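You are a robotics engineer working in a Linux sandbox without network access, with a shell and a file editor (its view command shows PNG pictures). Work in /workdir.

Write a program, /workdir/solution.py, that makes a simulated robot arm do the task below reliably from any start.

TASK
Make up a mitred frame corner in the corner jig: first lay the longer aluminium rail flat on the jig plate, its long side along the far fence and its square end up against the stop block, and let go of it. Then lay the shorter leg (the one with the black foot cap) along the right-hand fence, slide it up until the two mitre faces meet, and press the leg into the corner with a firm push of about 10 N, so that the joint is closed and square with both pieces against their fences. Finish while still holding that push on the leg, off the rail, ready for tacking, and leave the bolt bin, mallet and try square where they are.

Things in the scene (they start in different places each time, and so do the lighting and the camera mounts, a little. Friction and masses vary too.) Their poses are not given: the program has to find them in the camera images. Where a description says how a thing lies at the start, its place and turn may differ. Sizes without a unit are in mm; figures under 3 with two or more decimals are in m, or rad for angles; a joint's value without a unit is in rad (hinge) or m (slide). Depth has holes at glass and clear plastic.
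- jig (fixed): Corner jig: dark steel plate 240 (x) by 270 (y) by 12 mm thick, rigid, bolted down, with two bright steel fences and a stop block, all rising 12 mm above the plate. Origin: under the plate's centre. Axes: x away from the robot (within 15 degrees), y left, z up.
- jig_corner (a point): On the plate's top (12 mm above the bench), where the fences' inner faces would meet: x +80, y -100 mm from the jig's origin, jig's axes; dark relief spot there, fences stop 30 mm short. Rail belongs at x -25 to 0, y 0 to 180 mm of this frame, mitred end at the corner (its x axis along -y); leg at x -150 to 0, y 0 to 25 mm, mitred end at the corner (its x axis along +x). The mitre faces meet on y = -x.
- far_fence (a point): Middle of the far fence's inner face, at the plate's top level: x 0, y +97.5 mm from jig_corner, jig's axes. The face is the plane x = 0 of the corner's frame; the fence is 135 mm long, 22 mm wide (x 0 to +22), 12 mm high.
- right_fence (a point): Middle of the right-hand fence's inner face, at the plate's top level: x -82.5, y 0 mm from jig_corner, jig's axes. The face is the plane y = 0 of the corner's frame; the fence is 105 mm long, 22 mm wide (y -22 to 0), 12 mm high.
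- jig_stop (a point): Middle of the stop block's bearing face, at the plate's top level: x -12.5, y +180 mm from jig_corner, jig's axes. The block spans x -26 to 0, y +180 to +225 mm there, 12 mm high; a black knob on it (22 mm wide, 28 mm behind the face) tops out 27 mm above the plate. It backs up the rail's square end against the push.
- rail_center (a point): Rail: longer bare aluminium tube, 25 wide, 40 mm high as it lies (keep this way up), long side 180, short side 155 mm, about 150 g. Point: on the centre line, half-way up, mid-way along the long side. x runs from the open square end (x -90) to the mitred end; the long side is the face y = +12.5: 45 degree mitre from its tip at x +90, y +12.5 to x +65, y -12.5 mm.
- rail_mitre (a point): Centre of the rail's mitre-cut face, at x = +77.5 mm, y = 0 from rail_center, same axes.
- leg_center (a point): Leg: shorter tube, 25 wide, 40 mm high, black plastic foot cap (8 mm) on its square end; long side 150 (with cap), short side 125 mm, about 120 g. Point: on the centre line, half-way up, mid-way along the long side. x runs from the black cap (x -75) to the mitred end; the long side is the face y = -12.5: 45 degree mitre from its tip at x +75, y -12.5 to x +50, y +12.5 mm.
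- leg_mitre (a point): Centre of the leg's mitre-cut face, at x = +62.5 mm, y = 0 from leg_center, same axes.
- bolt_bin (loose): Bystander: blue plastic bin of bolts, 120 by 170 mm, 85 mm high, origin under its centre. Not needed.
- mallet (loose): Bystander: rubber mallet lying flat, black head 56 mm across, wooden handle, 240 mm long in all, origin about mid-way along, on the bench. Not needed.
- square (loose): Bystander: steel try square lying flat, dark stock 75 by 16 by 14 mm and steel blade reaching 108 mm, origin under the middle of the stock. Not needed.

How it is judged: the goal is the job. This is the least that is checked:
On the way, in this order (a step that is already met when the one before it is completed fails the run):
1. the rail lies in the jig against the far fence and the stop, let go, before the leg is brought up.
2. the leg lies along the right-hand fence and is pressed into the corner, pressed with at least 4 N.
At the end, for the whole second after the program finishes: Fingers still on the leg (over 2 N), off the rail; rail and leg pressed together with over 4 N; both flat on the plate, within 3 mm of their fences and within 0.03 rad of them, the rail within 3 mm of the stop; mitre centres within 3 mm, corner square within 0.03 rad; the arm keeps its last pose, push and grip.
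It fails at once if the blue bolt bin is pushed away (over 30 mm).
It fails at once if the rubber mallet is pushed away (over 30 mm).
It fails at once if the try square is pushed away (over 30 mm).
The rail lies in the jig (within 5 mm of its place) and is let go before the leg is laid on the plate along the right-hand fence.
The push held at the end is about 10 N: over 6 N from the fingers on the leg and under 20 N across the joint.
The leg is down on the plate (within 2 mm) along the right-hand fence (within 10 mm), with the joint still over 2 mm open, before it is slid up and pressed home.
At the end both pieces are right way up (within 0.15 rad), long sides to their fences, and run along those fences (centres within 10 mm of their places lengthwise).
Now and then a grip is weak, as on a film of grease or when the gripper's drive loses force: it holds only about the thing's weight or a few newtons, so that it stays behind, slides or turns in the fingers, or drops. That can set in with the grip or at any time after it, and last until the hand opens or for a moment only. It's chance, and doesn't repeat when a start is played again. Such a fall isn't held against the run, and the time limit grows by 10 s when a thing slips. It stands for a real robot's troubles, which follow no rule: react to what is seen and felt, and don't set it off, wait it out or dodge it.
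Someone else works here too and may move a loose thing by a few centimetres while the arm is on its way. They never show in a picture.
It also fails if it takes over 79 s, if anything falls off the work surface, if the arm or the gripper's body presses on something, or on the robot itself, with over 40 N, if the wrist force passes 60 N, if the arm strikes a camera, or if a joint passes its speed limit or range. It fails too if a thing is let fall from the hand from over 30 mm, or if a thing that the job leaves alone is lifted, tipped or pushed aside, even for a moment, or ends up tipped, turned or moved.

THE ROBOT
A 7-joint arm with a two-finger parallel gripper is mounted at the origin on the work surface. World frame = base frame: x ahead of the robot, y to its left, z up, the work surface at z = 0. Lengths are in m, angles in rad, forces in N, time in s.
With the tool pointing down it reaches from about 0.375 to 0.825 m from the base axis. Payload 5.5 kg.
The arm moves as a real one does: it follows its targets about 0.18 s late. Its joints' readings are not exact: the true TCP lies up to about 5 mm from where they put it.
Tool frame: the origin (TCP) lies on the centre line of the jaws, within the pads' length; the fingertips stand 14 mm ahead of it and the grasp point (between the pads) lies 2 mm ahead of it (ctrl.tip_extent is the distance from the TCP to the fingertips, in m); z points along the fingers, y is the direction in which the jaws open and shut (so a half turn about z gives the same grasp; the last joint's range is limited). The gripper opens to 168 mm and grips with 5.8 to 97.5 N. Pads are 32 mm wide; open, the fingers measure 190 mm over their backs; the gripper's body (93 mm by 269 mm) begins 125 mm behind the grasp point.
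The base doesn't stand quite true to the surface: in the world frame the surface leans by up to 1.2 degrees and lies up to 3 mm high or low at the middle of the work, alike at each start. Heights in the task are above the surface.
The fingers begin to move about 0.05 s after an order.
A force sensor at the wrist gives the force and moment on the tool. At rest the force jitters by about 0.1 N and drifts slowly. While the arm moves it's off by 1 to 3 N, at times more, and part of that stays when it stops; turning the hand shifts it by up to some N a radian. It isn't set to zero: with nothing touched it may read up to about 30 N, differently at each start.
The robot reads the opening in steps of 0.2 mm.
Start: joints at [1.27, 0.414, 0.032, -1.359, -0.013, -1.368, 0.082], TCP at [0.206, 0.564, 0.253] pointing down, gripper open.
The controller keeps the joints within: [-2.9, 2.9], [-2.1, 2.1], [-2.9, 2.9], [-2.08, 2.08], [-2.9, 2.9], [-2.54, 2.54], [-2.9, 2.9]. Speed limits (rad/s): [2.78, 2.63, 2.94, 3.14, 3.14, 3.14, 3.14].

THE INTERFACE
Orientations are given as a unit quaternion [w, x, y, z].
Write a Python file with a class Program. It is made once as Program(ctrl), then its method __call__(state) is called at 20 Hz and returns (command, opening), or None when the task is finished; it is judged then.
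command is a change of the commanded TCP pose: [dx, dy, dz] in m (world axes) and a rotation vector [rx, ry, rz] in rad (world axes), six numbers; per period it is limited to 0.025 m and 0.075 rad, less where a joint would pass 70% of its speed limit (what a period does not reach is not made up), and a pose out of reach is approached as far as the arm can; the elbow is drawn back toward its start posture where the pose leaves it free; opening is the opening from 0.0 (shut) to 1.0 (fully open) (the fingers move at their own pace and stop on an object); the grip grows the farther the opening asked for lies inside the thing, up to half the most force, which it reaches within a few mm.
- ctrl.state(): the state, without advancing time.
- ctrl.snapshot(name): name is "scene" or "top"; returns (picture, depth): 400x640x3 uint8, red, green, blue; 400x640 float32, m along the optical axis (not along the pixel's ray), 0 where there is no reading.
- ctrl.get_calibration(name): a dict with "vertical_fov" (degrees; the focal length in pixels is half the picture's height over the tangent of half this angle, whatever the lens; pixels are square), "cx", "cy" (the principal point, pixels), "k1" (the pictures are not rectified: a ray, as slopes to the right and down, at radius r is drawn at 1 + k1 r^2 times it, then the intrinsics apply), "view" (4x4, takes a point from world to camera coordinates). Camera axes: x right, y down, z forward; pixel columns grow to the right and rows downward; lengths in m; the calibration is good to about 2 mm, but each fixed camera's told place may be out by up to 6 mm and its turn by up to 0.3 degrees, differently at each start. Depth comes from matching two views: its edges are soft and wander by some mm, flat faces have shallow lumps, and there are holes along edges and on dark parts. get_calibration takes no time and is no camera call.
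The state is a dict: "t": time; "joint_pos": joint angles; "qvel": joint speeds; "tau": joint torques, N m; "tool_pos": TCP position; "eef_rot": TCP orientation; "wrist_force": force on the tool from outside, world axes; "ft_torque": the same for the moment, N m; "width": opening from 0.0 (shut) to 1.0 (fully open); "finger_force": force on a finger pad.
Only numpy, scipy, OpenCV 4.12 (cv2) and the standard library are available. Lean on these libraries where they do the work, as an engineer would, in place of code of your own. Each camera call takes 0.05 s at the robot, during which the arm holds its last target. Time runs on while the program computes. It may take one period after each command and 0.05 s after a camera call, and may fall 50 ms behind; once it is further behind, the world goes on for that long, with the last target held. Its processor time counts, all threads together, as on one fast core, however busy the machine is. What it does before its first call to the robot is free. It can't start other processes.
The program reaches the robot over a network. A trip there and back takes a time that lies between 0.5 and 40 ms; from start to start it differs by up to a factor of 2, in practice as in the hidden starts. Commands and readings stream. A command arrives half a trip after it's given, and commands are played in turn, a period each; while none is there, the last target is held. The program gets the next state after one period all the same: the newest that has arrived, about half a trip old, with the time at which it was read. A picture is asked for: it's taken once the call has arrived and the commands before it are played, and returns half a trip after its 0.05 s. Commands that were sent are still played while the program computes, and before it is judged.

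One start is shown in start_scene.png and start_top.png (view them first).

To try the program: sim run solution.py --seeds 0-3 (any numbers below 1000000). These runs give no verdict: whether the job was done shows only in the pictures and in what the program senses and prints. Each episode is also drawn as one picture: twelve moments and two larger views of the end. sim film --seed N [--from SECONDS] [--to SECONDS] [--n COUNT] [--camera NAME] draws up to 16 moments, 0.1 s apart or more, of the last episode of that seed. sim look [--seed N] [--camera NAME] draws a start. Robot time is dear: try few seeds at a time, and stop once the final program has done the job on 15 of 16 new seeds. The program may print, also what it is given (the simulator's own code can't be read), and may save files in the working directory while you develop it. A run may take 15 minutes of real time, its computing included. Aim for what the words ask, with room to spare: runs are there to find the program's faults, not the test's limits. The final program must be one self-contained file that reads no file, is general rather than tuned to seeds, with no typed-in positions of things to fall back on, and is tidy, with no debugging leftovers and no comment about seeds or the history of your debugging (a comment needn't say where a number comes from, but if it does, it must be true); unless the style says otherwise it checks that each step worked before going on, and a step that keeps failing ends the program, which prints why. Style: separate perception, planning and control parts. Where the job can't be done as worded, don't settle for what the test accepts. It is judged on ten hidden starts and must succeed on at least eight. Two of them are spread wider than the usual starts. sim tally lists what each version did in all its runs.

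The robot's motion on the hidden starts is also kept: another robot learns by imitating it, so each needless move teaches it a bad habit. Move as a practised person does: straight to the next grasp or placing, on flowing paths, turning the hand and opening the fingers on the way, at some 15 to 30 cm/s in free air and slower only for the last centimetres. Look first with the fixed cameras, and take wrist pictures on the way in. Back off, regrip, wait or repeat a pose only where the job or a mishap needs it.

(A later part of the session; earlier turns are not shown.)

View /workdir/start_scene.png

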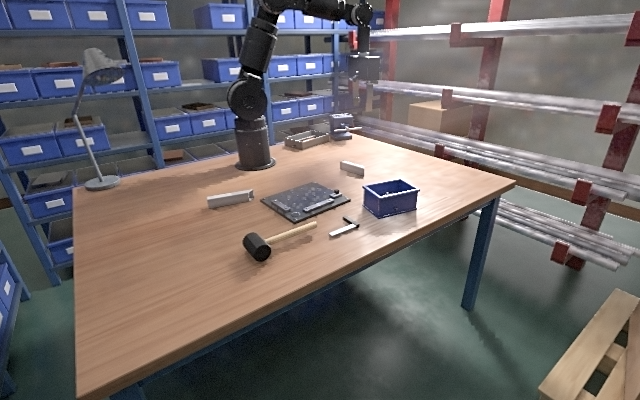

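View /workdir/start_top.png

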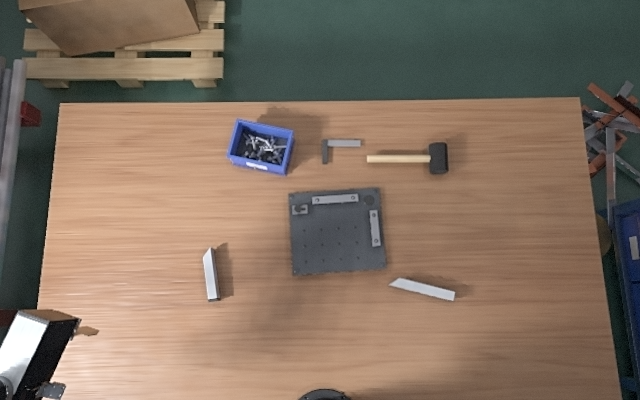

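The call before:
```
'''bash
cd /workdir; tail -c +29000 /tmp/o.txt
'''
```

```text
30.1 -92.5  60.5] [ 0.3 -2.1  0.6] F [-0.0  0.4 -1.7] M [-3.6 -0.3 -0.5] 24.9 48.7 1.33 1.11 
21.51 stop [630.2 -92.1  60.5] [ 0.3 -2.1  0.6] F [-0.1  0.4 -1.6] M [-1.1 -1.0  0.5] 24.9 48.7 1.33 1.11 
21.56 stop [630.3 -91.6  60.5] [ 0.4 -2.1  0.6] F [ 0.0  0.2 -1.7] M [-3.2 -1.5  0.1] 24.9 48.7 1.33 1.11 
21.61 stop [630.5 -91.1  60.5] [ 0.4 -2.1  0.6] F [ 0.0  0.2 -1.8] M [-3.5 -2.5 -0.4] 24.9 48.7 1.33 1.11 
21.66 stop [630.6 -90.6  60.5] [ 0.4 -2.1  0.6] F [ 0.3  0.3 -1.7] M [-2.3 -5.8 -0.5] 24.9 48.7 1.33 1.11 
21.71 stop [630.7 -90.1  60.5] [ 0.1 -2.1  0.6] F [-0.1  0.1 -1.7] M [-1.9 -0.2  0.7] 24.9 48.7 1.33 1.11 
21.76 stop [630.8 -89.6  60.5] [-0.0 -2.1  0.5] F [ 0.1  0.4 -1.5] M [-1.6 -1.0  1.2] 24.9 48.7 1.33 1.11 
21.81 stop [631.0 -89.1  60.5] [-0.1 -2.1  0.5] F [ 0.2  0.2 -1.5] M [-2.4 -1.3  0.7] 24.9 48.7 1.33 1.11 
21.86 stop [631.1 -88.7  60.5] [-0.2 -2.1  0.5] F [ 0.2 -0.2 -1.4] M [-2.9 -2.1 -0.0] 24.9 48.7 1.33 1.11 
21.91 stop [631.2 -88.2  60.5] [-0.3 -2.1  0.5] F [ 0.1 -0.0 -1.2] M [-3.5 -1.6  0.1] 24.9 48.7 1.33 1.11 
21.96 stop [631.3 -87.7  60.5] [-0.3 -2.1  0.5] F [ 0.2  0.3 -1.6] M [-2.6 -0.6  1.8] 24.9 48.7 1.33 1.11 
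22.01 stop [631.4 -87.2  60.5] [-0.3 -2.1  0.5] F [ 0.0  0.2 -1.3] M [-3.2 -2.3 -0.0] 24.9 48.7 1.33 1.11 
22.06 stop [631.6 -86.7  60.5] [-0.3 -2.1  0.5] F [-0.0  0.1 -1.3] M [-2.1 -1.8 -0.8] 24.9 48.7 1.33 1.11 
22.11 stop [631.7 -86.2  60.5] [-0.4 -2.1  0.5] F [ 0.1 -0.0 -1.5] M [-1.8 -1.1 -1.1] 24.9 48.7 1.33 1.11 
22.16 stop [631.8 -85.8  60.5] [-0.4 -2.1  0.5] F [-0.1  0.1 -1.6] M [-3.5 -2.6  0.2] 24.9 48.7 1.33 1.11 
22.21 stop [631.9 -85.3  60.5] [-0.4 -2.1  0.5] F [ 0.2 -0.0 -1.7] M [-2.5 -2.3 -0.1] 24.9 48.7 1.33 1.11 
22.26 stop [631.9 -85.3  60.5] [-0.3 -1.6  0.5] F [-0.0  0.1 -1.5] M [-2.6 -0.3 -0.1] 24.9 48.7 1.33 1.11 
22.31 stop [631.9 -85.3  60.5] [-0.2 -1.1  0.5] F [ 0.1  0.1 -1.6] M [-1.8 -2.1  0.2] 24.9 48.7 1.33 1.11 
22.36 stop [631.9 -85.3  60.5] [-0.1 -0.6  0.5] F [-0.1  0.4 -1.4] M [-1.3 -0.2 -0.0] 24.9 48.7 1.33 1.11 
22.41 stop [631.9 -85.3  60.5] [ 0.0 -0.2  0.5] F [ 0.3  0.3 -1.5] M [-1.7 -3.7 -0.7] 24.9 48.7 1.33 1.11 
22.46 stop [631.9 -85.3  60.5] [0.1 0.1 0.5] F [ 0.2  0.5 -1.5] M [-1.4 -2.1  0.4] 24.9 48.7 1.33 1.11 
22.51 stop [631.9 -85.3  60.5] [0.1 0.2 0.5] F [ 0.1  0.4 -1.4] M [-1.8 -2.7  0.6] 24.9 48.7 1.33 1.11 
22.56 stop [631.9 -85.3  60.5] [0.1 0.3 0.5] F [ 0.2  0.0 -1.5] M [-2.0 -2.7 -0.5] 24.9 48.7 1.33 1.11 
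22.61 stop [631.9 -85.3  60.5] [0.1 0.2 0.5] F [-0.1  0.2 -1.4] M [-1.8 -2.5  0.2] 24.9 48.7 1.33 1.11 
22.66 stop [631.9 -85.3  60.5] [0.1 0.2 0.5] F [ 0.0  0.1 -1.5] M [-3.5 -2.3 -0.1] 24.9 48.7 1.33 1.11 
22.71 stop [631.9 -85.3  60.5] [0.1 0.2 0.5] F [ 0.4  0.2 -1.5] M [-2.5 -2.5  1.0] 24.9 48.7 1.33 1.11 
22.76 stop [631.9 -85.3  60.5] [0.1 0.1 0.5] F [-0.2  0.2 -1.4] M [-3.1 -1.2  0.4] 24.9 48.7 1.33 1.11 
22.81 stop [631.9 -85.3  60.5] [0.1 0.1 0.5] F [-0.1  0.0 -1.5] M [-2.5 -1.8 -0.6] 24.9 48.7 1.33 1.11 
22.86 stop [631.9 -85.3  60.5] [0.1 0.1 0.5] F [ 0.3  0.2 -1.6] M [-2.5 -1.7 -1.2] 24.9 48.7 1.33 1.11 
22.91 stop [631.9 -85.3  60.5] [0.1 0.2 0.5] F [-0.0  0.3 -1.6] M [-2.5 -1.2 -0.6] 24.9 48.7 1.33 1.11 
22.96 open [631.9 -85.3  60.5] [0.1 0.2 0.5] F [-0.1  0.3 -1.6] M [-2.5 -1.9  1.2] 24.9 48.7 1.33 1.11 
23.17 open [631.9 -85.3  60.5] [0.1 0.2 0.5] F [ 0.2  0.1 -1.5] M [-3.3 -1.4 -0.9] 24.9 48.7 1.33 1.11 
23.22 open [631.9 -85.3  60.5] [0.1 0.2 0.5] F [0.4 0.2 0.1] M [ 0.2 -7.3 -0.3] 26.3 0.0 1.33 1.11 
23.27 open [631.9 -85.3  60.5] [0.1 0.2 0.5] F [ 0.2  0.1 -0.0] M [-0.7 -1.5  0.9] 33.8 0.0 1.33 1.11 
23.32 open [631.9 -85.3  60.5] [0.1 0.2 0.5] F [0.2 0.2 0.0] M [-0.1 -2.6 -0.7] 43.2 0.0 1.33 1.11 
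23.37 open [631.9 -85.3  60.5] [0.1 0.2 0.5] F [0.2 0.1 0.2] M [-1.3 -2.1  0.4] 47.8 0.0 1.33 1.11 
23.42 open [631.9 -85.3  60.5] [0.1 0.2 0.6] F [ 0.0 -0.1  0.0] M [-3.4 -3.3  0.3] 49.5 0.0 1.33 1.11 
23.47 open [631.9 -85.3  60.5] [0.2 0.2 0.6] F [-0.0 -0.0 -0.1] M [-0.3 -1.2  0.2] 50.0 0.0 1.33 1.11 
23.52 open [631.9 -85.3  60.5] [0.3 0.3 0.7] F [0.0 0.4 0.0] M [-0.7 -2.8  1.0] 50.2 0.0 1.33 1.11 
23.57 open [631.9 -85.3  60.5] [0.3 0.2 0.7] F [ 0.3  0.0 -0.0] M [-0.8 -4.4  0.1] 50.5 0.0 1.33 1.11 
23.62 open [631.9 -85.3  60.5] [0.3 0.2 0.7] F [ 0.0  0.0 -0.2] M [-0.7 -2.3  1.1] 50.5 0.0 1.33 1.11 
23.67 open [631.9 -85.3  60.5] [0.3 0.2 0.7] F [-0.0 -0.0 -0.2] M [-0.1 -2.6  0.7] 50.5 0.0 1.33 1.11 
23.72 open [631.9 -85.3  60.5] [0.3 0.2 0.7] F [-0.1  0.2  0.0] M [-0.6 -1.8 -0.7] 50.5 0.0 1.33 1.11 
23.77 open [631.9 -85.3  60.5] [0.2 0.2 0.6] F [ 0.1  0.0 -0.1] M [-1.3 -1.6  1.2] 50.5 0.0 1.33 1.11 
23.82 open [631.9 -85.3  60.5] [0.2 0.3 0.5] F [ 0.1 -0.0 -0.2] M [ 0.1 -2.5 -1.0] 50.5 0.0 1.33 1.11 
23.87 open [631.9 -85.3  60.5] [0.1 0.3 0.4] F [-0.0  0.2 -0.1] M [-1.3 -1.5 -0.4] 50.5 0.0 1.33 1.11 
24.07 away [631.9 -85.3  73.0] [ -0.1   0.3 -12.0] F [-0.0  0.1 -0.4] M [-0.6 -5.2  1.3] 50.5 0.0 1.33 1.11 
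24.27 away [631.9 -85.3 100.5] [ -2.1   0.2 -33.6] F [ 0.1  0.1 -1.5] M [-0.4 -1.5 -0.3] 50.5 0.0 1.33 1.11 
24.47 away [631.9 -85.3 128.0] [ -0.3  -0.9 -33.2] F [-0.3 -0.2  0.3] M [ 1.2 -2.1 -0.3] 50.5 0.0 1.33 1.11 
24.67 away [631.9 -85.3 140.5] [  0.9   0.1 -16.3] F [-0.4  0.4  0.6] M [-0.5 -1.5  0.9] 50.5 0.0 1.33 1.11 
25.02 twist [631.9 -85.3 140.5] [-0.1  0.9 -0.1] F [ 0.2 -0.1 -0.3] M [-2.9 -1.9 -0.3] 50.5 0.0 1.35 1.11 [ -5.0  33.0   2.0 -80.0  -2.0 -68.0 -66.0]
25.23 twist [631.9 -85.3 140.5] [-0.0  1.2 -0.3] F [ 0.1  0.0 -0.3] M [ 0.5 -1.2  0.1] 50.5 0.0 1.42 1.13 [ -5.0  33.0   2.0 -80.0  -2.0 -68.0 -67.0]
25.43 twist [631.9 -85.3 140.5] [1.9 0.6 1.4] F [-0.2  0.1 -0.4] M [ 1.6 -2.8 -0.5] 50.5 0.0 1.52 1.19 [ -5.0  33.0   3.0 -80.0  -2.0 -68.0 -70.0]
25.62 twist [631.9 -85.3 140.5] [2.3 0.5 2.0] F [-0.3 -0.2  0.1] M [ 2.8 -1.9 -0.6] 50.5 0.0 1.65 1.28 [ -6.0  32.0   4.0 -80.0  -3.0 -68.0 -75.0]
25.82 twist [631.9 -85.3 140.5] [2.1 0.5 1.9] F [-0.5 -0.0 -0.1] M [ 4.2 -3.1 -1.3] 50.5 0.0 1.80 1.40 [ -7.0  32.0   5.0 -81.0  -4.0 -68.0 -81.0]
26.02 twist [631.9 -85.3 140.5] [1.9 0.4 1.9] F [-0.7  0.2  0.0] M [ 6.7 -4.7 -0.6] 50.5 0.0 1.97 1.55 [ -8.0  32.0   7.0 -81.0  -5.0 -68.0 -89.0]
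26.23 twist [631.9 -85.3 140.5] [1.8 0.4 1.9] F [-0.9  0.0  0.1] M [ 8.6 -3.0  1.3] 50.5 0.0 2.15 1.72 [ -9.0  31.0   8.0 -82.0  -5.0 -68.0 -98.0]
26.43 twist [631.9 -85.3 140.5] [1.8 0.4 1.9] F [-0.5 -0.5 -0.2] M [10.8 -3.4  1.2] 50.5 0.0 2.34 1.90 [ -10.0   31.0   10.0  -82.0   -6.0  -68.0 -108.0]
26.62 twist [631.9 -85.3 140.5] [1.8 0.4 1.9] F [-1.2 -0.1  0.0] M [14.6 -2.9  3.6] 50.5 0.0 2.52 2.08 [ -11.0   31.0   11.0  -82.0   -7.0  -68.0 -117.0]
26.82 twist [631.9 -85.3 140.5] [1.8 0.4 1.9] F [-1.8 -0.6 -0.1] M [16.4 -0.3  4.4] 50.5 0.0 2.69 2.26 [ -12.0   31.0   13.0  -83.0   -8.0  -68.0 -127.0]
27.02 twist [631.9 -85.3 140.5] [1.9 0.4 2.0] F [-1.1 -0.7 -0.1] M [19.8 -0.1  6.4] 50.5 0.0 2.84 2.43 [ -12.0   30.0   14.0  -83.0   -8.0  -68.0 -137.0]
27.23 twist [631.9 -85.3 140.5] [2.0 0.4 2.0] F [-1.4 -0.5  0.0] M [22.8  1.6  7.4] 50.5 0.0 2.97 2.59 [ -13.0   30.0   15.0  -83.0   -9.0  -68.0 -145.0]
27.43 twist [631.9 -85.3 140.5] [2.0 0.3 2.0] F [-1.4 -0.6  0.1] M [22.0  4.9  9.6] 50.5 0.0 3.08 2.73 [ -14.0   30.0   16.0  -84.0   -9.0  -68.0 -153.0]
27.62 twist [631.9 -85.3 140.5] [2.1 0.3 1.9] F [-1.4 -0.9  0.2] M [23.6  6.0  9.8] 50.5 0.0 3.14 2.84 [ -14.0   30.0   17.0  -84.0  -10.0  -68.0 -159.0]
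27.82 twist [631.9 -85.3 140.5] [2.0 0.3 1.7] F [-1.4 -0.9  0.0] M [22.6  5.4 11.9] 50.5 0.0 3.17 2.91 [ -15.0   30.0   18.0  -84.0  -10.0  -68.0 -162.0]
28.02 twist [631.9 -85.3 140.5] [0.8 0.4 1.0] F [-1.3 -0.8 -0.0] M [25.2  7.6 12.8] 50.5 0.0 3.17 2.94 [ -17.0   30.0   20.0  -85.0  -11.0  -68.0 -163.0]
28.23 twist [631.9 -85.3 140.5] [ 0.3 -0.3  0.8] F [-1.4 -0.9  0.1] M [23.6  8.0 10.8] 50.5 0.0 3.17 2.95 [ -17.0   30.0   20.0  -85.0  -11.0  -68.0 -164.0]
28.43 twist [631.9 -85.3 140.5] [0.2 0.1 0.6] F [-1.3 -0.9  0.2] M [23.6  7.5 11.8] 50.5 0.0 3.17 2.95 [ -17.0   30.0   20.0  -85.0  -11.0  -68.0 -164.0]
28.62 twist [631.9 -85.3 140.5] [0.2 0.2 0.6] F [-1.2 -0.8 -0.2] M [24.6  6.8 10.9] 50.5 0.0 3.17 2.95 [ -17.0   30.0   20.0  -85.0  -11.0  -68.0 -164.0]
28.82 twist [631.9 -85.3 140.5] [0.2 0.2 0.5] F [-1.5 -0.8 -0.1] M [24.7  7.3 10.3] 50.5 0.0 3.17 2.95 [ -17.0   30.0   20.0  -85.0  -11.0  -68.0 -164.0]
```

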